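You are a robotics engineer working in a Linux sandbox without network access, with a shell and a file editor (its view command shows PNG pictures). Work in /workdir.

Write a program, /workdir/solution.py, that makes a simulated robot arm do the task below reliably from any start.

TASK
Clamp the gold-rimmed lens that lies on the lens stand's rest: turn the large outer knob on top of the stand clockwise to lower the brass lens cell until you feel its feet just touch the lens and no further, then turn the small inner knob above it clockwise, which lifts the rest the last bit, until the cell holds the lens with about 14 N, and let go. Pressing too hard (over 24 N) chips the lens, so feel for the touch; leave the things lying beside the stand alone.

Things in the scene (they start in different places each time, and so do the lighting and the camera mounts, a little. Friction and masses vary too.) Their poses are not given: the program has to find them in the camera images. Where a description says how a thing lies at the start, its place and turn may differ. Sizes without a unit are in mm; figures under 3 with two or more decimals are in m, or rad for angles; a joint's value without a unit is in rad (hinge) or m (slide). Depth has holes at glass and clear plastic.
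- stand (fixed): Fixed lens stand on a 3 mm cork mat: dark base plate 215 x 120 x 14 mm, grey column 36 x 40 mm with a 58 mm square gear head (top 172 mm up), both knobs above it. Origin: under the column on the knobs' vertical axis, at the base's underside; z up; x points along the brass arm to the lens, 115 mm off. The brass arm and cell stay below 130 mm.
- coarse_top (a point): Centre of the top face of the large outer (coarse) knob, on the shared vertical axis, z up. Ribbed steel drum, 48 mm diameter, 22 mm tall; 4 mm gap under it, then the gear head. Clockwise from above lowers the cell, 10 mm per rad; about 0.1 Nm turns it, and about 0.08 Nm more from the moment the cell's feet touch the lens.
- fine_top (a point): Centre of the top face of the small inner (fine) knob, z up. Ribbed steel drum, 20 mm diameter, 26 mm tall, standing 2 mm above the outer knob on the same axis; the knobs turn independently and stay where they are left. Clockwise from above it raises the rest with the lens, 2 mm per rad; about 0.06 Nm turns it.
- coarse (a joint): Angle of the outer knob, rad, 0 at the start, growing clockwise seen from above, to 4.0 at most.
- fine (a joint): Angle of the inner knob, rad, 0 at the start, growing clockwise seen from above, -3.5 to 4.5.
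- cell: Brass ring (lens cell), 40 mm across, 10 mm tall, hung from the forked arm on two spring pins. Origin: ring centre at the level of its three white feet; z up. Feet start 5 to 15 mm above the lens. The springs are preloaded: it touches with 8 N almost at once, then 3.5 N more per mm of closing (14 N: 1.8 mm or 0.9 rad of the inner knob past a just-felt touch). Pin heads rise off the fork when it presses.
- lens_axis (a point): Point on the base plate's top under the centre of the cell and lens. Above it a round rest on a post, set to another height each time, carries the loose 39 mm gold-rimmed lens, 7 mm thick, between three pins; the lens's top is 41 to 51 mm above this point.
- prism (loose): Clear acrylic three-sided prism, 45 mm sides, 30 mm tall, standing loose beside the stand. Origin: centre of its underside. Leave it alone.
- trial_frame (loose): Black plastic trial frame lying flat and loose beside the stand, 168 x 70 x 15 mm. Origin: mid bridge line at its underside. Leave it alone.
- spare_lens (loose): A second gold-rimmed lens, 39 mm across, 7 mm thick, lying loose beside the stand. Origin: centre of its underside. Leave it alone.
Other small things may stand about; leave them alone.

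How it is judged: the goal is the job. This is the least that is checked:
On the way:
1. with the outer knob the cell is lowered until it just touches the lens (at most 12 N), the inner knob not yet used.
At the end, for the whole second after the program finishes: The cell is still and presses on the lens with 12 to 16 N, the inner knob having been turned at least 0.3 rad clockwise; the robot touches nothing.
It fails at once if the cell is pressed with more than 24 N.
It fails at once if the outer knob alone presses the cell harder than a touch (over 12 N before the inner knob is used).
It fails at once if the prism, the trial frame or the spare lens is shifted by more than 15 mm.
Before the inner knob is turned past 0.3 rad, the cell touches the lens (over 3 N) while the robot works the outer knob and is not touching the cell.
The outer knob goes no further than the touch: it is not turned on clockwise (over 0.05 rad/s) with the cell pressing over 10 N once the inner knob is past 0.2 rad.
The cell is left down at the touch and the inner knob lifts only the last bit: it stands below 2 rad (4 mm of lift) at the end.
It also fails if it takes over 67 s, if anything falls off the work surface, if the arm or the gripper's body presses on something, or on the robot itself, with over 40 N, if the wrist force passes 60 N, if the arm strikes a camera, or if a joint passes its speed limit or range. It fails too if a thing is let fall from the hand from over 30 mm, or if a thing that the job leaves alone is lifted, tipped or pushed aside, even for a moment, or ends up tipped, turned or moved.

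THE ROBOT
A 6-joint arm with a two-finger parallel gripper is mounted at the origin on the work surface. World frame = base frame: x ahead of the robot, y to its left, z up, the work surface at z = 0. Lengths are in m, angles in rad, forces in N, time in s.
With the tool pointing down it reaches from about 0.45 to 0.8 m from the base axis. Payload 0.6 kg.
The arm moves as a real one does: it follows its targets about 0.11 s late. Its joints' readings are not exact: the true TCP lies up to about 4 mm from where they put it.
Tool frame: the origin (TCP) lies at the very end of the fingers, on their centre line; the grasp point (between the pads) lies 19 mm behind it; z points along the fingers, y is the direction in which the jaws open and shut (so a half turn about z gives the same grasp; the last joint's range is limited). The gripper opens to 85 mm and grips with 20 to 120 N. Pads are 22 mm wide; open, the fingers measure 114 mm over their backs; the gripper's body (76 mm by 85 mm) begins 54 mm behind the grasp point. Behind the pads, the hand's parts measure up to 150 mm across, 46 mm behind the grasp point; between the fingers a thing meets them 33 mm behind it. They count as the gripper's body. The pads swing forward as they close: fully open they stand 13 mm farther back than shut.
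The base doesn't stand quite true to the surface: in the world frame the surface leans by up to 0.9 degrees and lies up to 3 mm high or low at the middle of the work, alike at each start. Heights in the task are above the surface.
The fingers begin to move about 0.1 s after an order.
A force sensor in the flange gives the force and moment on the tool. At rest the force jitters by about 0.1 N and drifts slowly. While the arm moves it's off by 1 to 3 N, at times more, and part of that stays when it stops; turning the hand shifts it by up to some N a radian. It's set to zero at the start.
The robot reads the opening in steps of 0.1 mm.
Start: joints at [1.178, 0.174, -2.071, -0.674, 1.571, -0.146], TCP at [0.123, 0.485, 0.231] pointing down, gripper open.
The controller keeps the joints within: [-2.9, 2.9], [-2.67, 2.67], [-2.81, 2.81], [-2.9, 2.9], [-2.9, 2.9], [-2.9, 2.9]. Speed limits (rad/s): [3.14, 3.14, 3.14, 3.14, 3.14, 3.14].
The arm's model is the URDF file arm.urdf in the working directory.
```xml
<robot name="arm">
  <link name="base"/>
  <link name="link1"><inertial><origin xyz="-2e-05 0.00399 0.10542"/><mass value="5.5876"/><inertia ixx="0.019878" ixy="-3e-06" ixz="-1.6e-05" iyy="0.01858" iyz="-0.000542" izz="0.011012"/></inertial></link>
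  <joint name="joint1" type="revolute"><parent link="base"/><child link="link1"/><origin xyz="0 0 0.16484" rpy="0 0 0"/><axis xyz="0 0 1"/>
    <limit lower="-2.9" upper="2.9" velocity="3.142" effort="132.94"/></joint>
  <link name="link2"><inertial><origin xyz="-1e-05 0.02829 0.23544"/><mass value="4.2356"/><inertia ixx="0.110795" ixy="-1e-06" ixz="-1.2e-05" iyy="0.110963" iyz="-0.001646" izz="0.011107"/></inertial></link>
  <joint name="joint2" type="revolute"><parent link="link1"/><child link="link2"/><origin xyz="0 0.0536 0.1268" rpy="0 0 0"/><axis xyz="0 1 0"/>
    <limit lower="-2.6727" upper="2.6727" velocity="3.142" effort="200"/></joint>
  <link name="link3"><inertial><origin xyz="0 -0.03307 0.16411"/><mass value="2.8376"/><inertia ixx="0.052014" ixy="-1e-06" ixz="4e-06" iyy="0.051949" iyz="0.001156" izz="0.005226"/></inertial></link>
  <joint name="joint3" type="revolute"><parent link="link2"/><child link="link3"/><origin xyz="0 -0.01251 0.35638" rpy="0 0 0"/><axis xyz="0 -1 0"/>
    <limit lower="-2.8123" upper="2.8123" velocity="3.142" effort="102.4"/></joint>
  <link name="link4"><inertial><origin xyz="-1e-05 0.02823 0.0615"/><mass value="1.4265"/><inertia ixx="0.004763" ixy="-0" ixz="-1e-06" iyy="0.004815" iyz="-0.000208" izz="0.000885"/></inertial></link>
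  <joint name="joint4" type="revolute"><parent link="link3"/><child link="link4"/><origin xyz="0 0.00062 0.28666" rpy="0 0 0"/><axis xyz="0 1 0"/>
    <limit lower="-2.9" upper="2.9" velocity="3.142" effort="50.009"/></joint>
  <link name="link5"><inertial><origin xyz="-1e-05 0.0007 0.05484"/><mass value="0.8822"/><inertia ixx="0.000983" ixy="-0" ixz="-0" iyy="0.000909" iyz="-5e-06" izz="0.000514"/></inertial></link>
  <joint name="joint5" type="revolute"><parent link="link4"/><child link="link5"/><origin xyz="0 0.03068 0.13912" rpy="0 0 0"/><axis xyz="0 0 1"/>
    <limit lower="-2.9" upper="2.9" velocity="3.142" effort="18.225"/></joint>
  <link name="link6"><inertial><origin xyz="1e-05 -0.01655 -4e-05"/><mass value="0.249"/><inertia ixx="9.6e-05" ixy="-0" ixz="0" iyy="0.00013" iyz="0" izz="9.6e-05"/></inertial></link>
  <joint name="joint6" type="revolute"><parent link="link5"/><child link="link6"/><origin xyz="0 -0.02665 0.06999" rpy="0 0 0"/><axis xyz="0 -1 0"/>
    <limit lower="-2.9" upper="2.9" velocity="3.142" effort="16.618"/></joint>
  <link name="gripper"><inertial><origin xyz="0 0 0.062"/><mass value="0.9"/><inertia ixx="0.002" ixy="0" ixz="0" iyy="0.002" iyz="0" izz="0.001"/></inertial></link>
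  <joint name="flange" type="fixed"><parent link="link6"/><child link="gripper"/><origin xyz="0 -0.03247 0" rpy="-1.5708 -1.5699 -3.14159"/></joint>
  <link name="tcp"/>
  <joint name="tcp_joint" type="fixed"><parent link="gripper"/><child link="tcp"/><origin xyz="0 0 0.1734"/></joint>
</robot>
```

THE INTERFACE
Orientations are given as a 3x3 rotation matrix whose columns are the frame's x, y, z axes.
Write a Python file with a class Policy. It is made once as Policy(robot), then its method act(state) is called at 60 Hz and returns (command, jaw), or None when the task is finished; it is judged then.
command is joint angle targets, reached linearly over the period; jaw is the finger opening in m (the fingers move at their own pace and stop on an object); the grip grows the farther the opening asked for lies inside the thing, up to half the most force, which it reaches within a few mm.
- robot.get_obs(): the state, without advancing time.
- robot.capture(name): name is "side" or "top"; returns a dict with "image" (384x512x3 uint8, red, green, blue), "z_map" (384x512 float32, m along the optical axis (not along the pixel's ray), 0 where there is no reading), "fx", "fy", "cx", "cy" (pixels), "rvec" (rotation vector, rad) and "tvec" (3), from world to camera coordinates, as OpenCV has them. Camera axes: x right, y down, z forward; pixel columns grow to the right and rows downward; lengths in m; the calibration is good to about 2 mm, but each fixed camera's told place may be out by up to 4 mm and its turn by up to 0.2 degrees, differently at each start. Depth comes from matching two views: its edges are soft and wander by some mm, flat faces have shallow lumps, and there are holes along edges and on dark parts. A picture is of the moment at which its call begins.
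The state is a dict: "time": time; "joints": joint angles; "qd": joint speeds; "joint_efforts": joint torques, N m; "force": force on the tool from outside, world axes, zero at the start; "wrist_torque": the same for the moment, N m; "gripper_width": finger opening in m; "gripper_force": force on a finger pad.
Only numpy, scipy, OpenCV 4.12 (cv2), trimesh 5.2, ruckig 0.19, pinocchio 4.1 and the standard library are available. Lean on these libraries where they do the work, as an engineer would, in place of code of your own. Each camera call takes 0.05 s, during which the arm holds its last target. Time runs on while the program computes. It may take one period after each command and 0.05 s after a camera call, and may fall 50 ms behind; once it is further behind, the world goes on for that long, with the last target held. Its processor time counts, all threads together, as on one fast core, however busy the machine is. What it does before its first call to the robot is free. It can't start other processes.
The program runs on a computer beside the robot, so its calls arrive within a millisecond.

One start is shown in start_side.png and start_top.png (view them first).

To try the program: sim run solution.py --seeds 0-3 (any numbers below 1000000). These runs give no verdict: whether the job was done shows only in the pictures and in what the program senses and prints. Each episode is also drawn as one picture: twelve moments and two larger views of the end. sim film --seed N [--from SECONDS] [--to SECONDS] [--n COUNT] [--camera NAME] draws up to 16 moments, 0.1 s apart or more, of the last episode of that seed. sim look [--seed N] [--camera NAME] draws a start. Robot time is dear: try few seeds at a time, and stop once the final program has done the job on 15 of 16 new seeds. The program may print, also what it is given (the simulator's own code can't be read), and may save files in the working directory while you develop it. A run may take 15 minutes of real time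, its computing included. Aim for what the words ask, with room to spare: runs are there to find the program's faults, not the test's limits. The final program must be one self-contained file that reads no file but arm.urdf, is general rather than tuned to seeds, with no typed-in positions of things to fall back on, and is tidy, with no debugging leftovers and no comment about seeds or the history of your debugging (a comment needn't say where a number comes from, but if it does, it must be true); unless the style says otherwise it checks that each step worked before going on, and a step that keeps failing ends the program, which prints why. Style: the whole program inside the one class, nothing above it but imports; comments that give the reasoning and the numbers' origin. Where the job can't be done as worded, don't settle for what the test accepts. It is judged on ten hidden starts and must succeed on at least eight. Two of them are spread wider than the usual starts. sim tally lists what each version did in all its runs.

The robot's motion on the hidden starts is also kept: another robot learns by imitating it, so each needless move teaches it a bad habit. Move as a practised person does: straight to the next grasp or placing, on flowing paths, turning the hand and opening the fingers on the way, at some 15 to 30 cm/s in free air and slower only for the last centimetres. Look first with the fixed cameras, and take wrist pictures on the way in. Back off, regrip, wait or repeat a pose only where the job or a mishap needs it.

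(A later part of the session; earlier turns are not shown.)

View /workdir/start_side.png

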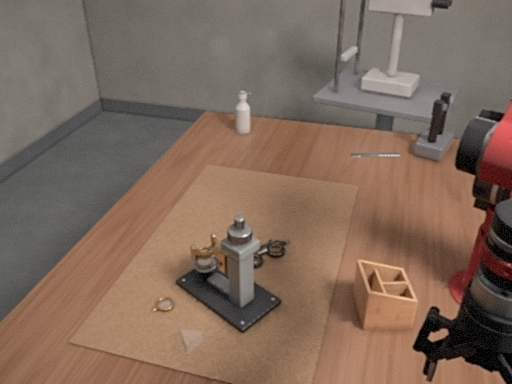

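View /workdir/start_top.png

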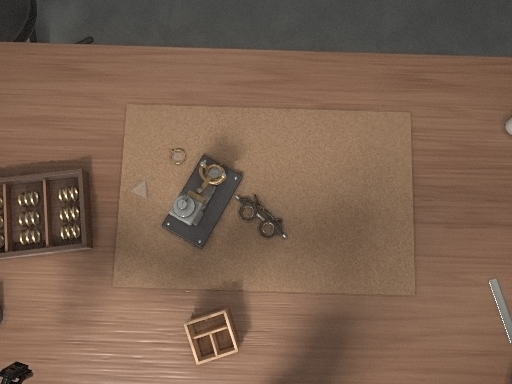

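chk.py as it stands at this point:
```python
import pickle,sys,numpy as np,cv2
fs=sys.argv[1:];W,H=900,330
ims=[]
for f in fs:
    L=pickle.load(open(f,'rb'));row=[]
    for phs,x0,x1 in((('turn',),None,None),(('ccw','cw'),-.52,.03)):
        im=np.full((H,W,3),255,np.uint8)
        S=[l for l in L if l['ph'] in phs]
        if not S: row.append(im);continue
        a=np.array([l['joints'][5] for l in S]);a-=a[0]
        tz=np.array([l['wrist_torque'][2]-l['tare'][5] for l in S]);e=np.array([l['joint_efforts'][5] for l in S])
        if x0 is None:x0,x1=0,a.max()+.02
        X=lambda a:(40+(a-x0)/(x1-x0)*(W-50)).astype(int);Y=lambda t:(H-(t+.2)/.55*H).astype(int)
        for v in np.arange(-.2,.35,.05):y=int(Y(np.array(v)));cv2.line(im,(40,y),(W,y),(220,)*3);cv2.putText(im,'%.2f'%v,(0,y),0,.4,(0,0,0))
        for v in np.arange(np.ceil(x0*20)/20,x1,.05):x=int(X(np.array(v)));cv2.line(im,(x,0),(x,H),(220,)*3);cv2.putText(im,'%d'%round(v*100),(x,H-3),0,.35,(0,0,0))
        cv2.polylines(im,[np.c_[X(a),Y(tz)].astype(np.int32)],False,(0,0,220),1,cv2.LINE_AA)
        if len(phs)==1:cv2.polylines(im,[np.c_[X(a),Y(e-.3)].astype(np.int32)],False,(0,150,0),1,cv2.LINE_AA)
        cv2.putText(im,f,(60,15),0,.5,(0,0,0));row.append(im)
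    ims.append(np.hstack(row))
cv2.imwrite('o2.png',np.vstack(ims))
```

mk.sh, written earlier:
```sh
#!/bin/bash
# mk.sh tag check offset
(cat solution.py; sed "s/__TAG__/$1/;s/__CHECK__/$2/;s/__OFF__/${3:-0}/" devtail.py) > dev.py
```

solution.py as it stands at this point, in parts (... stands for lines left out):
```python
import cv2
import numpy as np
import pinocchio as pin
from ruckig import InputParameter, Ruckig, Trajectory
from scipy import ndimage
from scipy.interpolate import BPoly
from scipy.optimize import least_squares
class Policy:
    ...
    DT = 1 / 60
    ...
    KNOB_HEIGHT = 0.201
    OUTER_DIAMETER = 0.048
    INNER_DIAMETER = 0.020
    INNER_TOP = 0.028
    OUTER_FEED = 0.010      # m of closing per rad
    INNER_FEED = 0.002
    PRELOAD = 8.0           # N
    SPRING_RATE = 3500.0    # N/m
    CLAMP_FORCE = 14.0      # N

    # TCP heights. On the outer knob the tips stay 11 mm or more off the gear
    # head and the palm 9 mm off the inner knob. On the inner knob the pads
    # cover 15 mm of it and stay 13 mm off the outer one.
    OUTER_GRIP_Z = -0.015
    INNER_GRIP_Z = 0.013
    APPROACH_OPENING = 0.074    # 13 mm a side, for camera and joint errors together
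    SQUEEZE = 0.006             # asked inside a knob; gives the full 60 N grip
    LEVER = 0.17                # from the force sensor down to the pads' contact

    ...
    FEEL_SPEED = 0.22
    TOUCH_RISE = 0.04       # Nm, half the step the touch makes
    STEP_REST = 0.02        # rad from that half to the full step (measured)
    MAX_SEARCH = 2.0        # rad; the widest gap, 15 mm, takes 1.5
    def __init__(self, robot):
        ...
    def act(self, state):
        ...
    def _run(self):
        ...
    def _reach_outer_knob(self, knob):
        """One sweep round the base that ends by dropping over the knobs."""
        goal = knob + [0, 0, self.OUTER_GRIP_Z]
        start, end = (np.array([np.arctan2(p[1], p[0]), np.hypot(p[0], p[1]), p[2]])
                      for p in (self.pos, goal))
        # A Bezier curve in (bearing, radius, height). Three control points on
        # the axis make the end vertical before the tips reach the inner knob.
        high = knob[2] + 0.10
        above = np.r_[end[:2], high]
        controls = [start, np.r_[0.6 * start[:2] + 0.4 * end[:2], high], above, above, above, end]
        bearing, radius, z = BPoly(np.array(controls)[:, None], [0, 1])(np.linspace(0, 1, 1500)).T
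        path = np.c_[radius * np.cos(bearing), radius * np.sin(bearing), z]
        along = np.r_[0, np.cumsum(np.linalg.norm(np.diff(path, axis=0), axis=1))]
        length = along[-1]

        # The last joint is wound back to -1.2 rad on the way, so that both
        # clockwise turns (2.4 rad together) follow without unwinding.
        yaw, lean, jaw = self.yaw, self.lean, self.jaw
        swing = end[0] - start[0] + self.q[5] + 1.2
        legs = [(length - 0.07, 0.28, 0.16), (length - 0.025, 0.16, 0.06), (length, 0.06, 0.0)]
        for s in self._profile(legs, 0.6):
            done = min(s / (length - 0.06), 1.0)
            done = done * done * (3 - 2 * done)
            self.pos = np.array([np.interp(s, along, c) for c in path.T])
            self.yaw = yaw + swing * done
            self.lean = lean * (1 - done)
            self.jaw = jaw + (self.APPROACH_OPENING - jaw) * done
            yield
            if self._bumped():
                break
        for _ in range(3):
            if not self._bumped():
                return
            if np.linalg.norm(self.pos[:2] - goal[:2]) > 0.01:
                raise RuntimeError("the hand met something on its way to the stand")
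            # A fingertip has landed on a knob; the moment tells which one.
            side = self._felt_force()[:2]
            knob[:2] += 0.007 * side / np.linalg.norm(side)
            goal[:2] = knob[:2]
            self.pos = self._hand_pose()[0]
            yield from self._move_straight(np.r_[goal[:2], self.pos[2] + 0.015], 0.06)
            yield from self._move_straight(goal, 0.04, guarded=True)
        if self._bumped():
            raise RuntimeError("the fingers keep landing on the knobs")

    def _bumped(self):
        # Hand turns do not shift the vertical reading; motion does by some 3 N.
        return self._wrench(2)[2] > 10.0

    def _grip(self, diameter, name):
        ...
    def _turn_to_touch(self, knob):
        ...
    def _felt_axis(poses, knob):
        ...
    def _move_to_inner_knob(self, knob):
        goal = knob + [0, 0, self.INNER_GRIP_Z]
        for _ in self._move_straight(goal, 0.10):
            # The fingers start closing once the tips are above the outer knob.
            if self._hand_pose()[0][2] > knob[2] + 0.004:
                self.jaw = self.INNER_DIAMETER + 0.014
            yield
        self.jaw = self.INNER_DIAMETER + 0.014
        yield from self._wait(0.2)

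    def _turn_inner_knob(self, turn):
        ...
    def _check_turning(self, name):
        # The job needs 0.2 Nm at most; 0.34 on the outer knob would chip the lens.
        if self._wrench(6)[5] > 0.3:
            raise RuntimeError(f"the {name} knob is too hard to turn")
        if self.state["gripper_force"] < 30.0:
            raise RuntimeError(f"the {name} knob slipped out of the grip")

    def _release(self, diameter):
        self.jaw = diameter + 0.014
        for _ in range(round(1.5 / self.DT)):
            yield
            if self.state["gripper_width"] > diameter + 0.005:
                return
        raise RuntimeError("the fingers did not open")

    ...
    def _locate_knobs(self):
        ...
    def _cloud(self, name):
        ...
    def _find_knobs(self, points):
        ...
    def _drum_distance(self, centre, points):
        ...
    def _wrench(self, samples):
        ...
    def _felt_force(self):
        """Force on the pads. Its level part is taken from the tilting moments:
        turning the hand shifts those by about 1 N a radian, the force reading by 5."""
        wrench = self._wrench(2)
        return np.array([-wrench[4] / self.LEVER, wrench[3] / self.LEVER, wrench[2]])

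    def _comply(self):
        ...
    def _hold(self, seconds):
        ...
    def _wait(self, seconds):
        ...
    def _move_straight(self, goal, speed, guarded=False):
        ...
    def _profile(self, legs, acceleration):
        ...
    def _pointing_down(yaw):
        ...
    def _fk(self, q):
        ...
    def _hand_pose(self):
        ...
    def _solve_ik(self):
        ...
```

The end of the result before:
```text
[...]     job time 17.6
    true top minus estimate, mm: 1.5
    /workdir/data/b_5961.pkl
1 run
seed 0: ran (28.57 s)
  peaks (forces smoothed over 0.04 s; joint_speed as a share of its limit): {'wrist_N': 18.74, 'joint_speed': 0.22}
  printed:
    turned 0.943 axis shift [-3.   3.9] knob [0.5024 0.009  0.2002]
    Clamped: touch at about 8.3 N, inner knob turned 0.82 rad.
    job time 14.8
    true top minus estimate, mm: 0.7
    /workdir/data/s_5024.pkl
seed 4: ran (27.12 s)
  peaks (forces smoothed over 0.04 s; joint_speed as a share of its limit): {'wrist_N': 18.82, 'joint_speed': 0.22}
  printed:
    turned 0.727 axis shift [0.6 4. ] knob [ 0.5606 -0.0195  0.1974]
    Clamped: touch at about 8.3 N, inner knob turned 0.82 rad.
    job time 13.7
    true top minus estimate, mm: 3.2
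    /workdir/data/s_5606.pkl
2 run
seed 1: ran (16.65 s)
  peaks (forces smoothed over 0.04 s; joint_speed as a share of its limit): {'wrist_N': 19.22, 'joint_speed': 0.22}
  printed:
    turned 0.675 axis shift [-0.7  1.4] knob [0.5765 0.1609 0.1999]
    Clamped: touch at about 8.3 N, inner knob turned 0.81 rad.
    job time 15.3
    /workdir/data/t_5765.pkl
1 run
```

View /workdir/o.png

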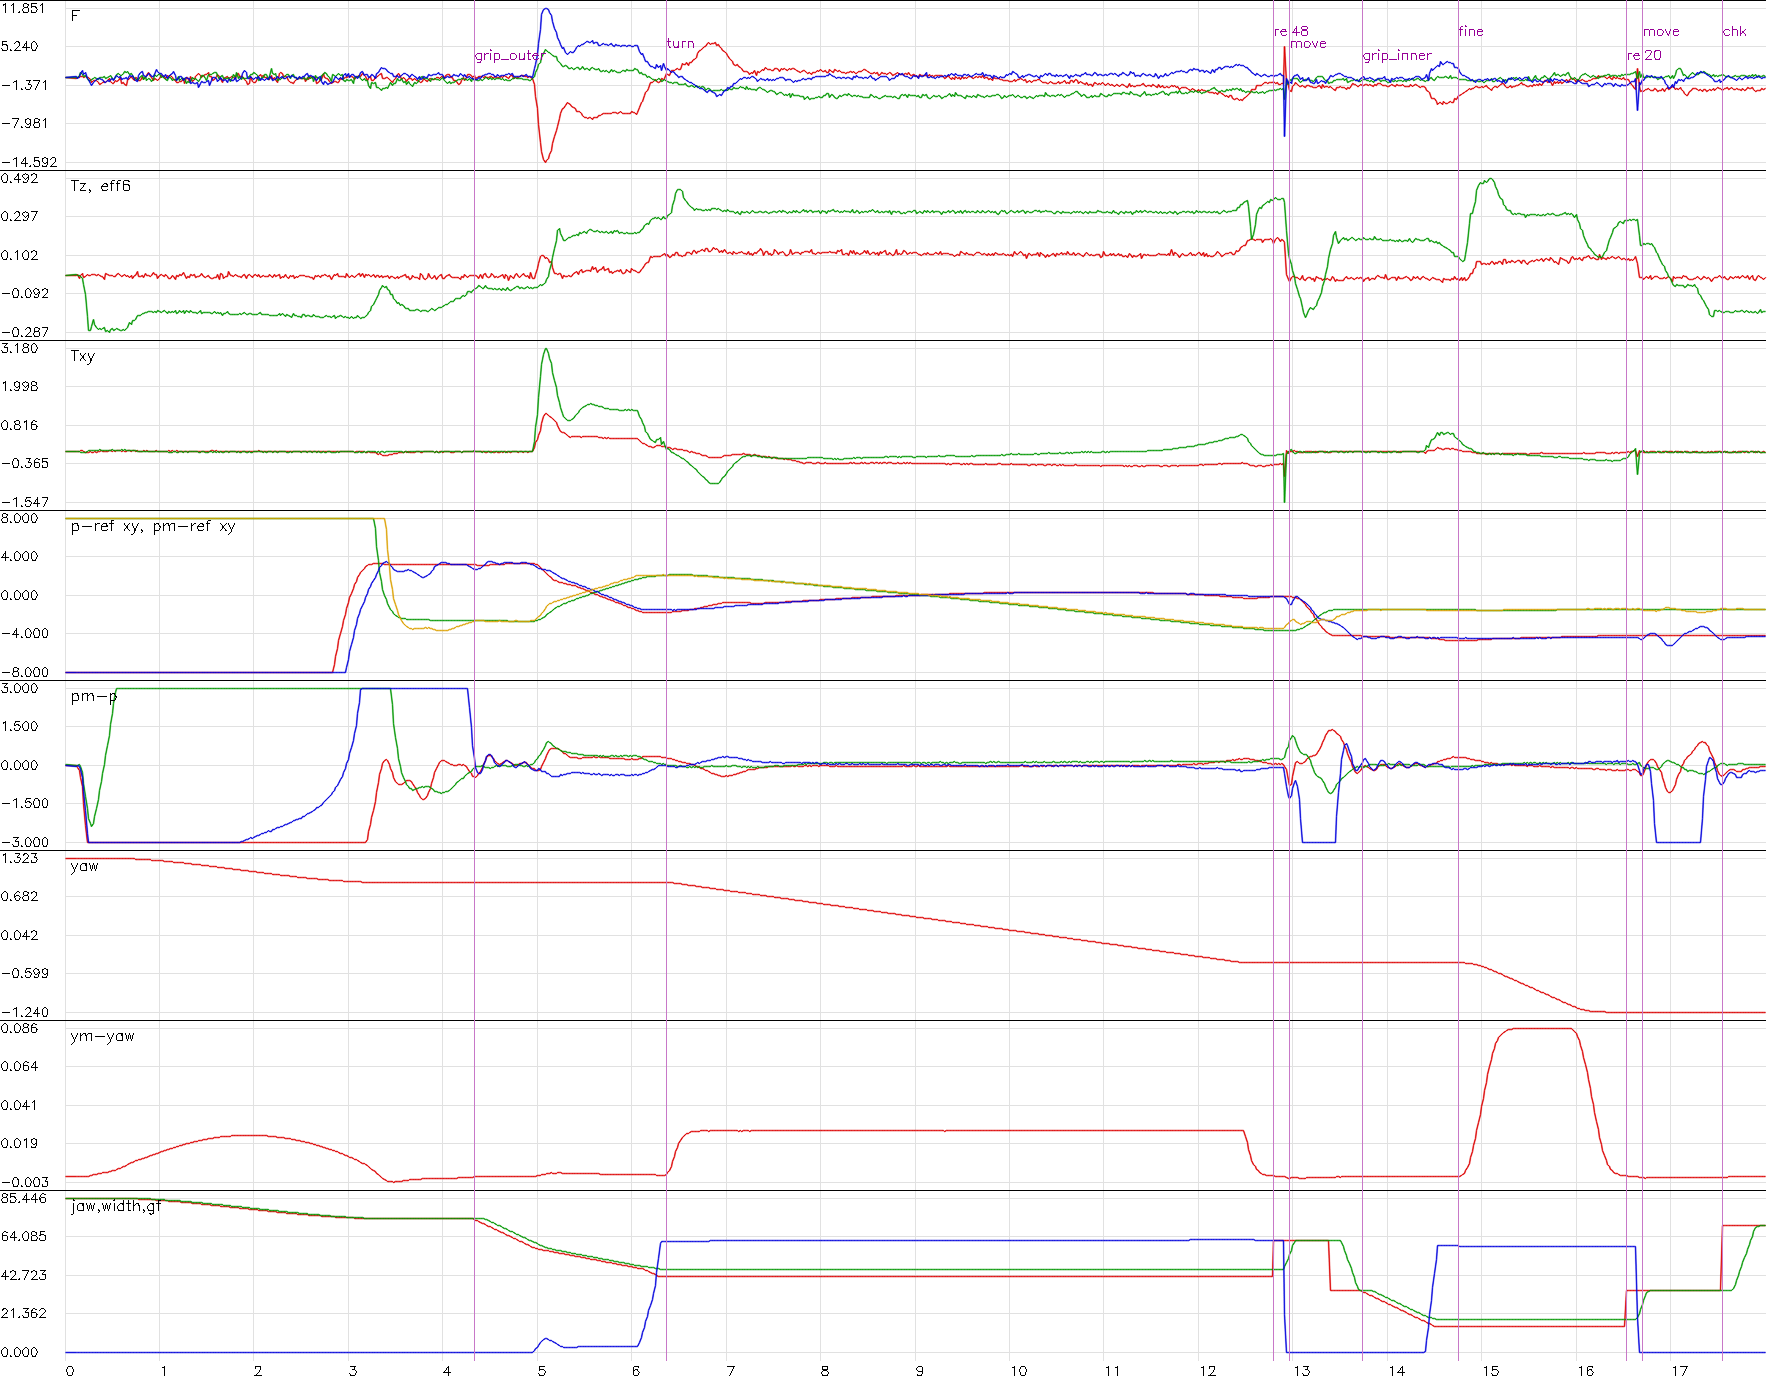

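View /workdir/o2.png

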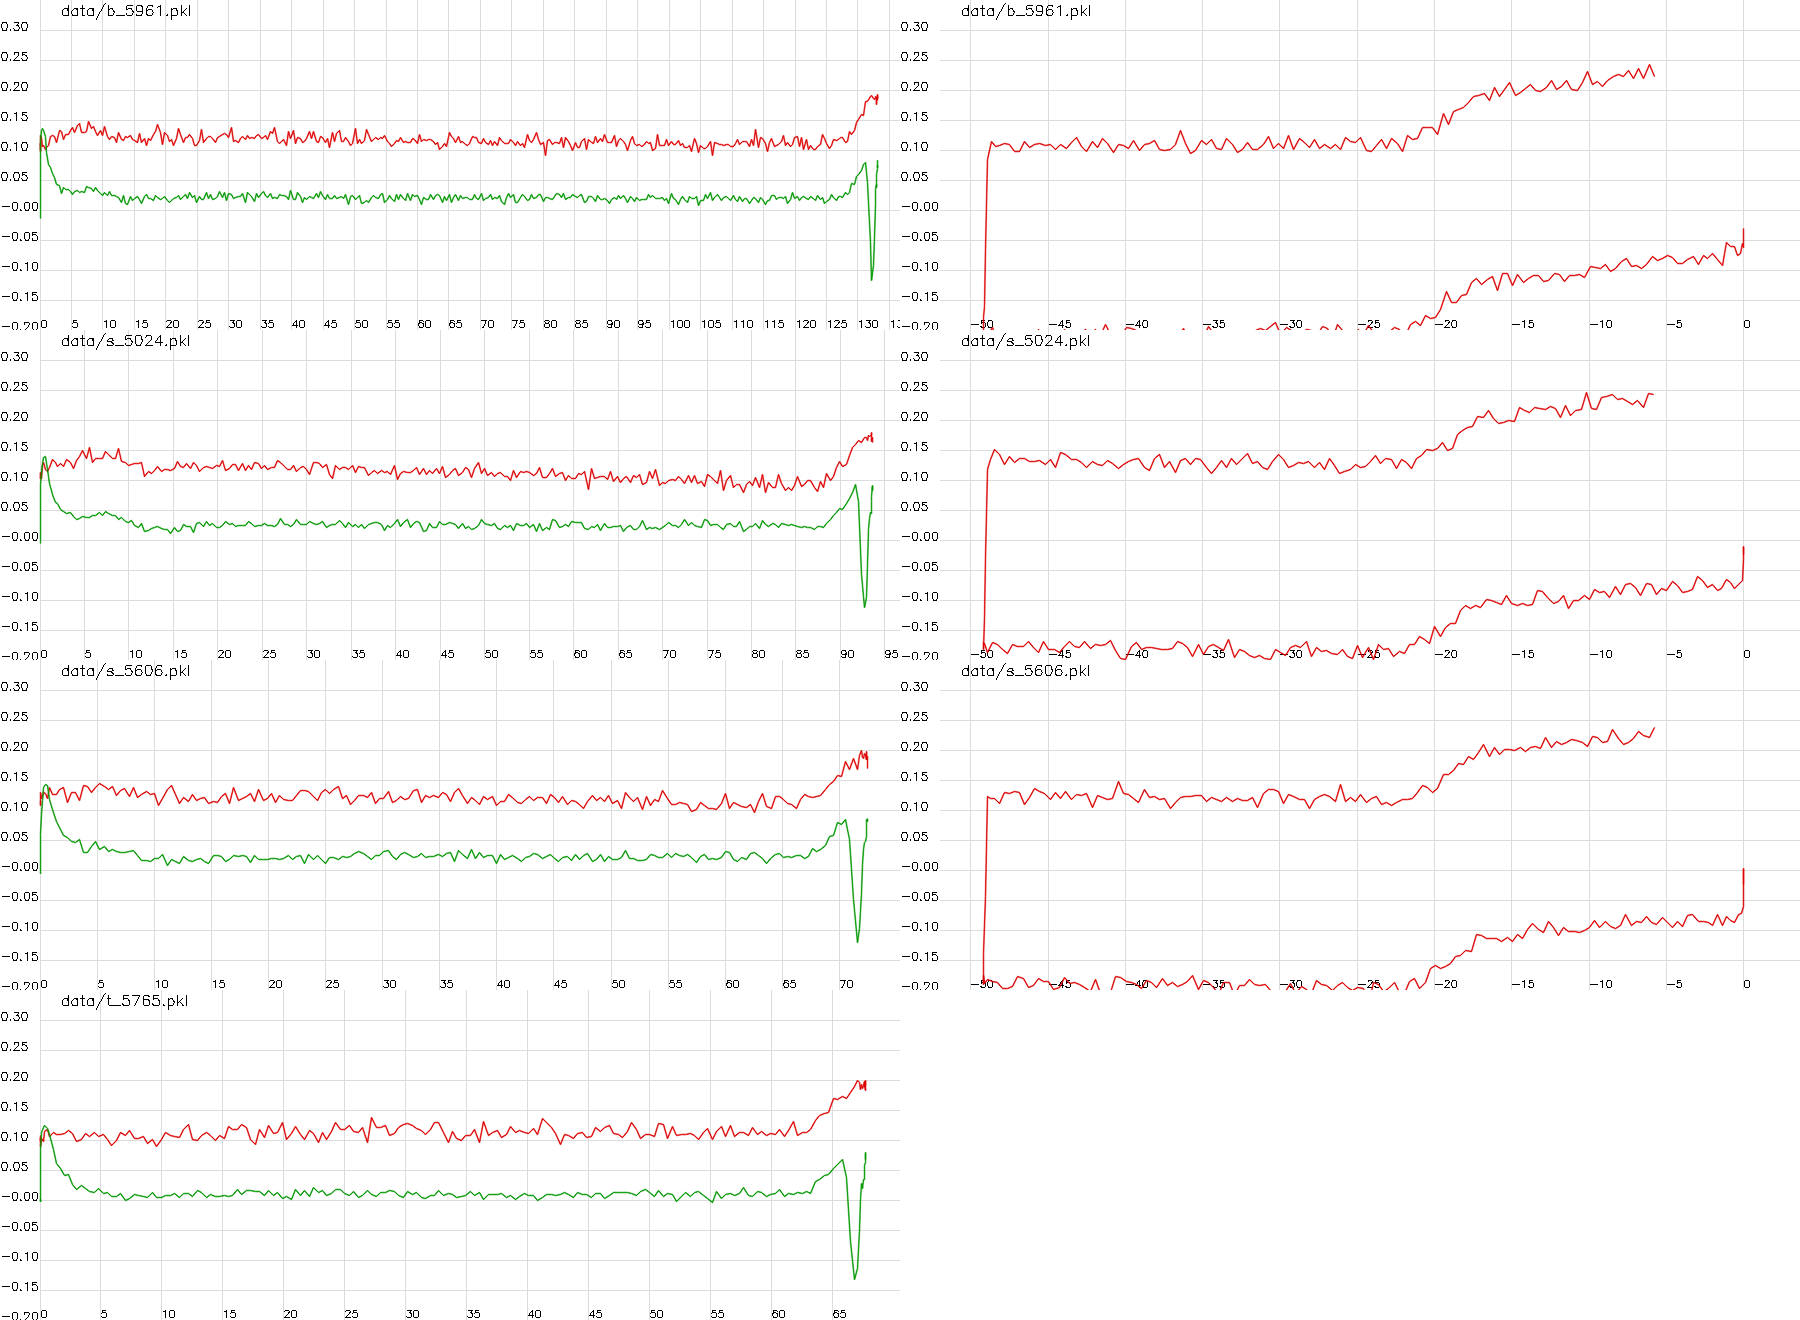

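```bash
cd /workdir; python3 plot.py data/t_5765.pkl 2 9; cat > force.py <<'E'
import pickle,sys,numpy as np
from scipy.optimize import least_squares
for f in sys.argv[1:]:
    S=[l for l in pickle.load(open(f,'rb')) if l['ph']=='ccw']
    a=np.array([l['joints'][5] for l in S]);a-=a[0];t=np.array([l['wrist_torque'][2] for l in S]);k=a<-.01
    m=lambda p,a:p[0]+p[3]*a+np.interp(a-p[1],[-p[2],0,1],[0,.08,.43])
    p=least_squares(lambda p:m(p,a[k])-t[k],[-.2,-.17,.04,0]).x
    print(f,'knee %.3f ramp %.3f  force %.1f N'%(p[1],p[2],8-35*p[1]))
E
python3 force.py data/[abs]_*
```

View /workdir/o.png

```text
data/a_4848.pkl knee -0.168 ramp 0.052  force 13.9 N
data/a_5606.pkl knee -0.169 ramp 0.044  force 13.9 N
data/a_5765.pkl knee -0.179 ramp 0.050  force 14.3 N
data/a_5961.pkl knee -0.166 ramp 0.051  force 13.8 N
data/b_5961.pkl knee -0.174 ramp 0.047  force 14.1 N
data/s_5024.pkl knee -0.176 ramp 0.046  force 14.2 N
data/s_5606.pkl knee -0.173 ramp 0.045  force 14.1 N
```

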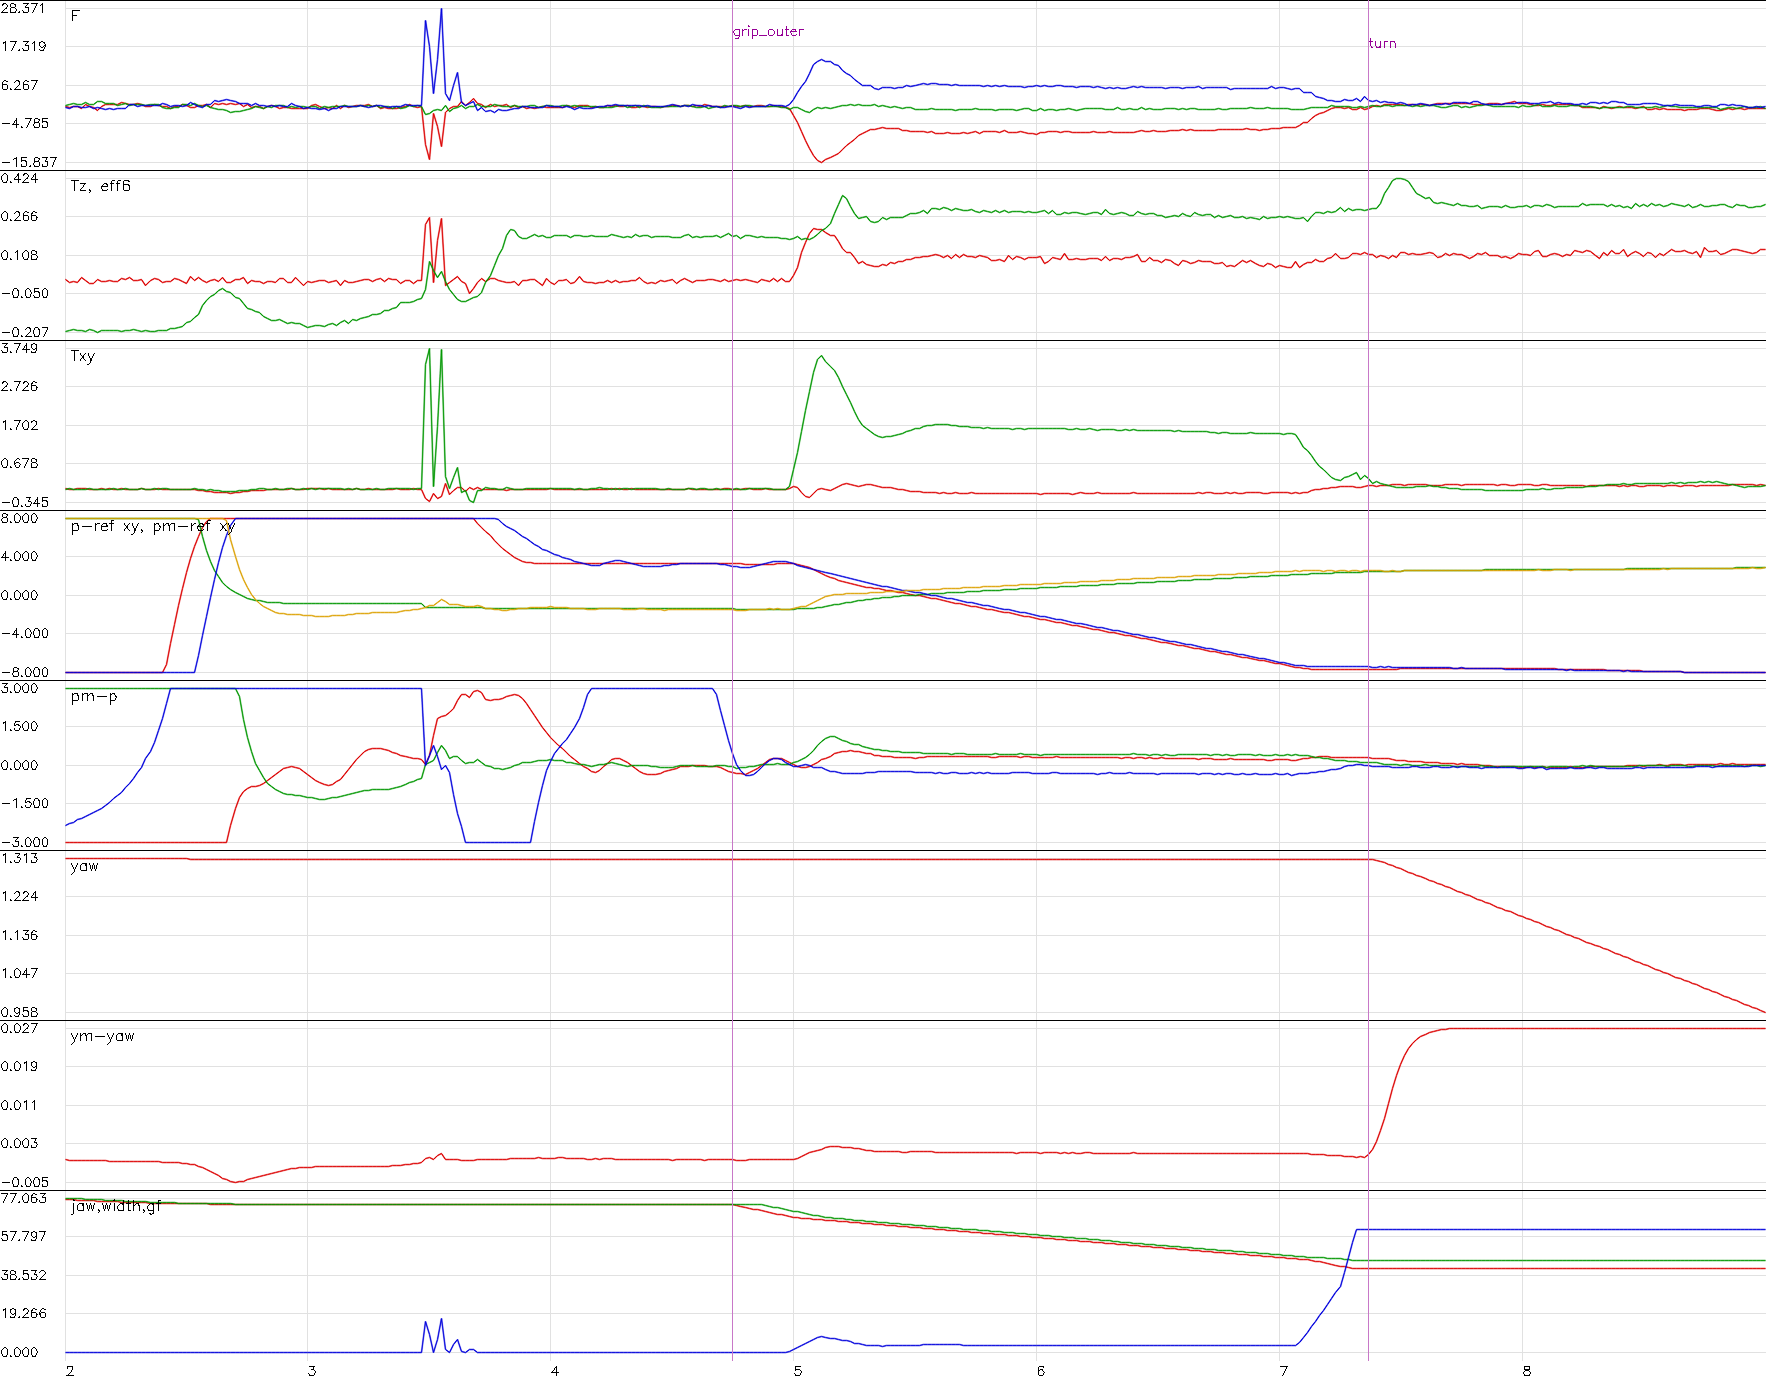

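```bash
cd /workdir; python3 - <<'E'
s=open('solution.py').read()
def r(a,b):
    global s
    assert a in s,a
    s=s.replace(a,b)
r('''        self.jaw = diameter + 0.014
        for _ in range(round(1.5 / self.DT)):
            yield
''','''        """Eases the grip off at 60 mm/s, so that letting go does not jolt the knob."""
        for _ in range(round(1.5 / self.DT)):
            self.jaw = min(self.jaw + 0.06 * self.DT, diameter + self.PLAY)
            yield
''')
s=s.replace("self.INNER_DIAMETER + 0.014","self.INNER_DIAMETER + self.PLAY")
r('''    SQUEEZE =''','''    PLAY = 0.014                # 7 mm a side is enough once the axis has been felt
    SQUEEZE =''')
r('''        # The job needs 0.2 Nm at most; 0.34 on the outer knob would chip the lens.
        if self._wrench(6)[5] > 0.3:''','''        # The job needs about 0.2 Nm; 0.34 on the outer knob would chip the lens.
        if self._wrench(6)[5] > 0.31:''')
r('''    # TCP heights. On the outer knob the tips stay 11 mm or more off the gear
    # head and the palm 9 mm off the inner knob. On the inner knob the pads
    # cover 15 mm of it and stay 13 mm off the outer one.''','''    # TCP heights, leaving room for height errors both ways. On the outer knob
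    # the TCP is 11 mm off the gear head and the palm 9 mm off the inner knob.
    # On the inner knob the pads cover 15 mm of it, 13 mm off the outer one.''')
r('''        """Force on the pads. Its level part is taken from the tilting moments:
        turning the hand shifts those by about 1 N a radian, the force reading by 5."""''','''        """Force on the pads.

        Its level part is taken from the tilting moments: as measured, turning the
        hand shifts those by up to about 1 N a radian, the force reading by 5.
        """''')
r("# Hand turns do not shift the vertical reading; motion does by some 3 N.","# Well above the 3 N by which the reading is off while the arm moves.")
r("the moment tells which one.","the moment tells on which side.")
open('solution.py','w').write(s)
E
sim run solution.py --seeds 100-107 | grep -v drawn
```

```text
seed 100: ran (15.65 s)
  peaks (forces smoothed over 0.04 s; joint_speed as a share of its limit): {'wrist_N': 19.29, 'joint_speed': 0.22}
  printed:
    Clamped: touch at about 8.3 N, inner knob turned 0.81 rad.
seed 101: ran (14.93 s)
  peaks (forces smoothed over 0.04 s; joint_speed as a share of its limit): {'wrist_N': 18.9, 'joint_speed': 0.22}
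  printed:
    Clamped: touch at about 8.3 N, inner knob turned 0.82 rad.
seed 102: ran (15.27 s)
  peaks (forces smoothed over 0.04 s; joint_speed as a share of its limit): {'wrist_N': 19.89, 'joint_speed': 0.22}
  printed:
    Clamped: touch at about 8.3 N, inner knob turned 0.82 rad.
seed 103: ran (18.13 s)
  peaks (forces smoothed over 0.04 s; joint_speed as a share of its limit): {'wrist_N': 12.68, 'joint_speed': 0.22}
  printed:
    Clamped: touch at about 8.3 N, inner knob turned 0.82 rad.
seed 104: ran (15.67 s)
  peaks (forces smoothed over 0.04 s; joint_speed as a share of its limit): {'wrist_N': 13.95, 'joint_speed': 0.22}
  printed:
    Clamped: touch at about 8.3 N, inner knob turned 0.81 rad.
seed 105: ran (14.65 s)
  peaks (forces smoothed over 0.04 s; joint_speed as a share of its limit): {'wrist_N': 17.64, 'joint_speed': 0.22}
  printed:
    Clamped: touch at about 8.3 N, inner knob turned 0.82 rad.
seed 106: ran (17.95 s)
  peaks (forces smoothed over 0.04 s; joint_speed as a share of its limit): {'wrist_N': 15.55, 'joint_speed': 0.22}
  printed:
    Clamped: touch at about 8.3 N, inner knob turned 0.82 rad.
seed 107: ran (17.18 s)
  peaks (forces smoothed over 0.04 s; joint_speed as a share of its limit): {'wrist_N': 18.99, 'joint_speed': 0.22}
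  printed:
    Clamped: touch at about 8.3 N, inner knob turned 0.81 rad.
8 run
```

```bash
cd /workdir; sim run solution.py --seeds 108-115 | grep -v "printed"; ./mk.sh f True; sim run dev.py --seeds 103,106,110,114 | grep -E "seed.*ran|turned|true"; python3 force.py data/f_*; sim tally | tail -20
```

```text
seed 108: ran (17.18 s)
  peaks (forces smoothed over 0.04 s; joint_speed as a share of its limit): {'wrist_N': 18.03, 'joint_speed': 0.22}
    Clamped: touch at about 8.3 N, inner knob turned 0.81 rad.
seed 109: ran (17.78 s)
  peaks (forces smoothed over 0.04 s; joint_speed as a share of its limit): {'wrist_N': 17.88, 'joint_speed': 0.22}
    Clamped: touch at about 8.3 N, inner knob turned 0.81 rad.
seed 110: ran (18.68 s)
  peaks (forces smoothed over 0.04 s; joint_speed as a share of its limit): {'wrist_N': 18.0, 'joint_speed': 0.22}
    Clamped: touch at about 8.3 N, inner knob turned 0.81 rad.
seed 111: ran (16.32 s)
  peaks (forces smoothed over 0.04 s; joint_speed as a share of its limit): {'wrist_N': 19.42, 'joint_speed': 0.22}
    Clamped: touch at about 8.3 N, inner knob turned 0.81 rad.
seed 112: ran (14.75 s)
  peaks (forces smoothed over 0.04 s; joint_speed as a share of its limit): {'wrist_N': 16.17, 'joint_speed': 0.22}
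    Clamped: touch at about 8.3 N, inner knob turned 0.81 rad.
seed 113: ran (17.02 s)
  peaks (forces smoothed over 0.04 s; joint_speed as a share of its limit): {'wrist_N': 15.95, 'joint_speed': 0.22}
    Clamped: touch at about 8.3 N, inner knob turned 0.82 rad.
seed 114: ran (17.55 s)
  peaks (forces smoothed over 0.04 s; joint_speed as a share of its limit): {'wrist_N': 16.42, 'joint_speed': 0.22}
    Clamped: touch at about 8.3 N, inner knob turned 0.81 rad.
seed 115: ran (16.25 s)
  peaks (forces smoothed over 0.04 s; joint_speed as a share of its limit): {'wrist_N': 23.33, 'joint_speed': 0.22}
    Clamped: touch at about 8.3 N, inner knob turned 0.82 rad.
seed 108 drawn, picture: /workdir/pics/film_37_108.png
seed 109 drawn, picture: /workdir/pics/film_37_109.png
seed 110 drawn, picture: /workdir/pics/film_37_110.png
seed 111 drawn, picture: /workdir/pics/film_37_111.png
seed 112 drawn, picture: /workdir/pics/film_37_112.png
seed 113 drawn, picture: /workdir/pics/film_37_113.png
seed 114 drawn, picture: /workdir/pics/film_37_114.png
seed 115 drawn, picture: /workdir/pics/film_37_115.png
8 run
seed 103: ran (30.62 s)
    turned 1.277 axis shift [-0.1 -2.9] knob [ 0.4596 -0.1346  0.1992]
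    Clamped: touch at about 8.3 N, inner knob turned 0.82 rad.
    true top minus estimate, mm: 1.0
seed 106: ran (30.67 s)
    turned 1.236 axis shift [-2.   3.1] knob [ 0.4626 -0.0997  0.2009]
    Clamped: touch at about 8.3 N, inner knob turned 0.82 rad.
    true top minus estimate, mm: -0.5
seed 110: ran (31.6 s)
    turned 1.456 axis shift [0.8 5.3] knob [0.5934 0.0045 0.2022]
    Clamped: touch at about 8.3 N, inner knob turned 0.81 rad.
    true top minus estimate, mm: -1.5
seed 114: ran (30.43 s)
    turned 1.126 axis shift [1.  6.2] knob [ 0.5009 -0.1028  0.202 ]
    Clamped: touch at about 8.3 N, inner knob turned 0.81 rad.
    true top minus estimate, mm: -1.7
data/f_4596.pkl knee -0.183 ramp 0.027  force 14.4 N
data/f_4626.pkl knee -0.176 ramp 0.048  force 14.2 N
data/f_5009.pkl knee -0.172 ramp 0.052  force 14.0 N
data/f_5934.pkl knee -0.174 ramp 0.054  force 14.1 N
version 1, grab.py: 12 runs, on seeds 0-11; peak wrist force 0 N, highest fall 0 mm, largest shift of a thing to be left alone 0 mm
version 2, exp1.py: 1 runs, on seeds 0; peak wrist force 18 N, highest fall 0 mm, largest shift of a thing to be left alone 1 mm
version 3, dev.py: 4 runs, on seeds 1-4; peak wrist force 24 N, highest fall 0 mm, largest shift of a thing to be left alone 2 mm
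version 4, dev.py: 1 runs, on seeds 2; peak wrist force 18 N, highest fall 0 mm, largest shift of a thing to be left alone 2 mm
version 5, dev.py: 2 runs, on seeds 0,4; peak wrist force 19 N, highest fall 0 mm, largest shift of a thing to be left alone 2 mm
version 6, dev.py: 1 runs, on seeds 1; peak wrist force 19 N, highest fall 0 mm, largest shift of a thing to be left alone 2 mm
version 7, solution.py as it stands: 16 runs, on seeds 100-115; peak wrist force 23 N, highest fall 0 mm, largest shift of a thing to be left alone 2 mm
version 8, dev.py: 4 runs, on seeds 103,106,110,114; peak wrist force 18 N, highest fall 0 mm, largest shift of a thing to be left alone 2 mm
```

```bash
cd /workdir; sim film --seed 115 --from 2.5 --to 16.2 --n 12 --camera side; sim film --seed 115 --from 0 --to 16.2 --n 2 --camera top; ls -t pics | head -3; python3 - <<'E'
import pickle,glob,numpy as np
for f in sorted(glob.glob('data/f_*')):
    L=pickle.load(open(f,'rb'));print(f,'lowest TCP z %.3f'%min(l['pm'][2] for l in L),'max torque in turns %.3f'%max(l['wrist_torque'][2]-l['tare'][5] for l in L if l['ph'] in('turn','fine')))
E
```

View /workdir/pics/film_37_115.png

```text
picture: /workdir/pics/part_0_115.png
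picture: /workdir/pics/part_1_115.png
part_1_115.png
part_0_115.png
film_41_114.png
data/f_4596.pkl lowest TCP z 0.184 max torque in turns 0.168
data/f_4626.pkl lowest TCP z 0.186 max torque in turns 0.233
data/f_5009.pkl lowest TCP z 0.187 max torque in turns 0.271
data/f_5934.pkl lowest TCP z 0.187 max torque in turns 0.126
```

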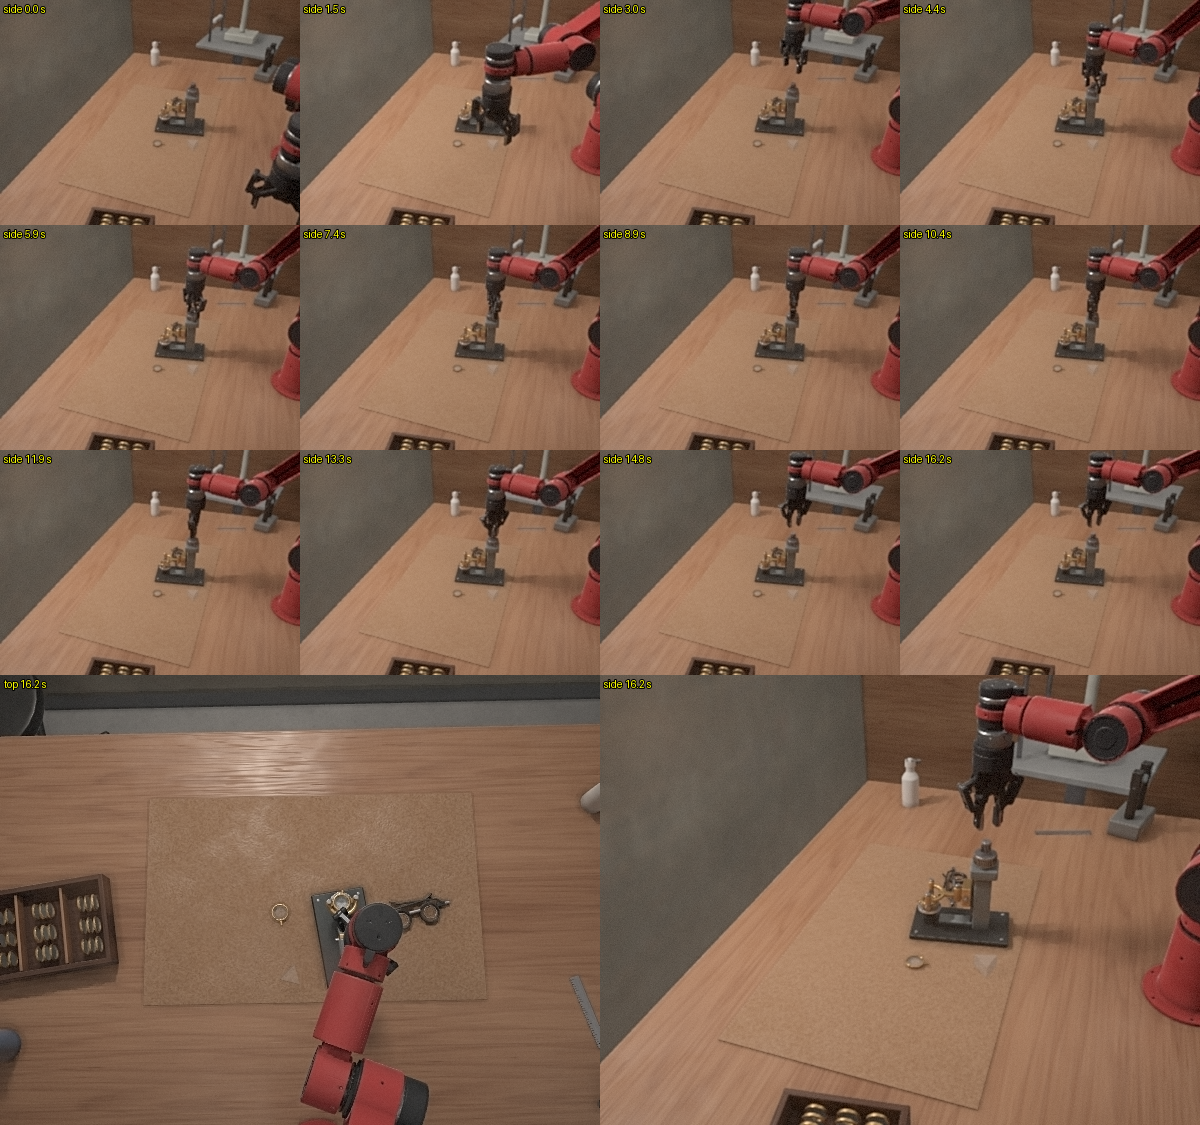

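```bash
cd /workdir; python3 chk.py data/f_*; python3 - <<'E'
import pickle,glob,numpy as np
for f in sorted(glob.glob('data/[abf]_*')):
    S=[l for l in pickle.load(open(f,'rb')) if l['ph']=='turn'][40:-45]
    a=[l['joints'][5] for l in S];print(f,'drift/rad: sensor %.3f  effort %.3f'%(np.polyfit(a,[l['wrist_torque'][2] for l in S],1)[0],np.polyfit(a,[l['joint_efforts'][5] for l in S],1)[0]))
E
```

View /workdir/o2.png

```text
data/a_4848.pkl drift/rad: sensor -0.005  effort 0.001
data/a_5606.pkl drift/rad: sensor -0.034  effort -0.007
data/a_5765.pkl drift/rad: sensor -0.001  effort -0.004
data/a_5961.pkl drift/rad: sensor -0.020  effort -0.012
data/b_5961.pkl drift/rad: sensor -0.012  effort -0.002
data/f_4596.pkl drift/rad: sensor -0.037  effort -0.001
data/f_4626.pkl drift/rad: sensor 0.021  effort 0.000
data/f_5009.pkl drift/rad: sensor 0.051  effort 0.005
data/f_5934.pkl drift/rad: sensor -0.072  effort 0.003
```

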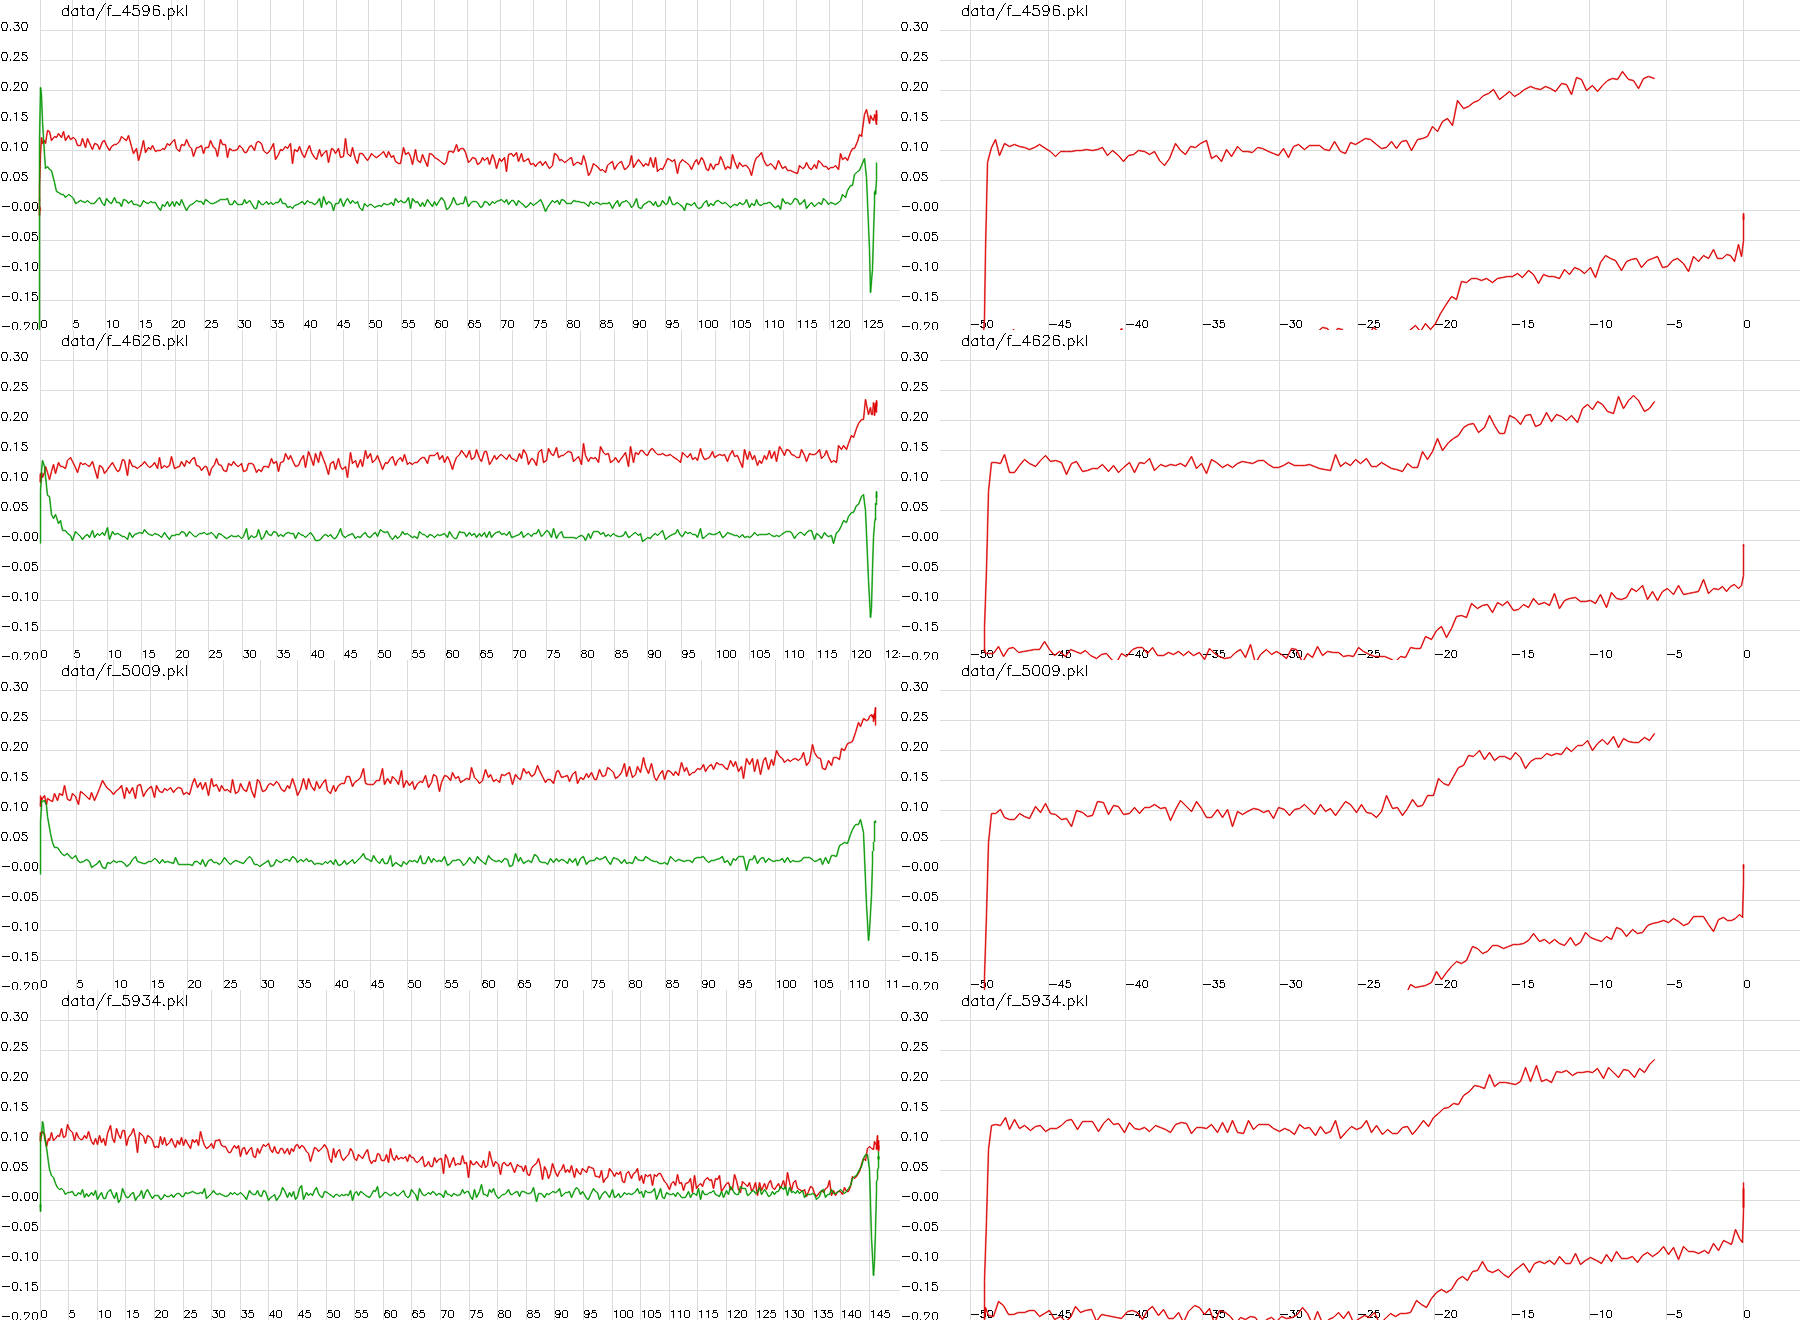

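```bash
cd /workdir; mkdir -p devtools; mv grab.py v.py v2.py p.py t.py exp1.py plot.py chk.py force.py dev.py devtail.py mk.sh o.png o2.png all_*.png data devtools/; rm -rf __pycache__; ls; grep -nE "print|open\(|seed" solution.py; sim tally solution.py | tail -3
```

```text
arm.urdf
devtools
pics
solution.py
start_side.png
start_top.png
92:            print(f"Clamped: touch at about {force:.1f} N, inner knob turned {turn:.2f} rad.")
94:            print(f"Stopped: {why}.")
version 6, dev.py: 1 runs, on seeds 1; peak wrist force 19 N, highest fall 0 mm, largest shift of a thing to be left alone 2 mm
version 7, solution.py as it stands: 16 runs, on seeds 100-115; peak wrist force 23 N, highest fall 0 mm, largest shift of a thing to be left alone 2 mm
version 8, dev.py: 4 runs, on seeds 103,106,110,114; peak wrist force 18 N, highest fall 0 mm, largest shift of a thing to be left alone 2 mm
```

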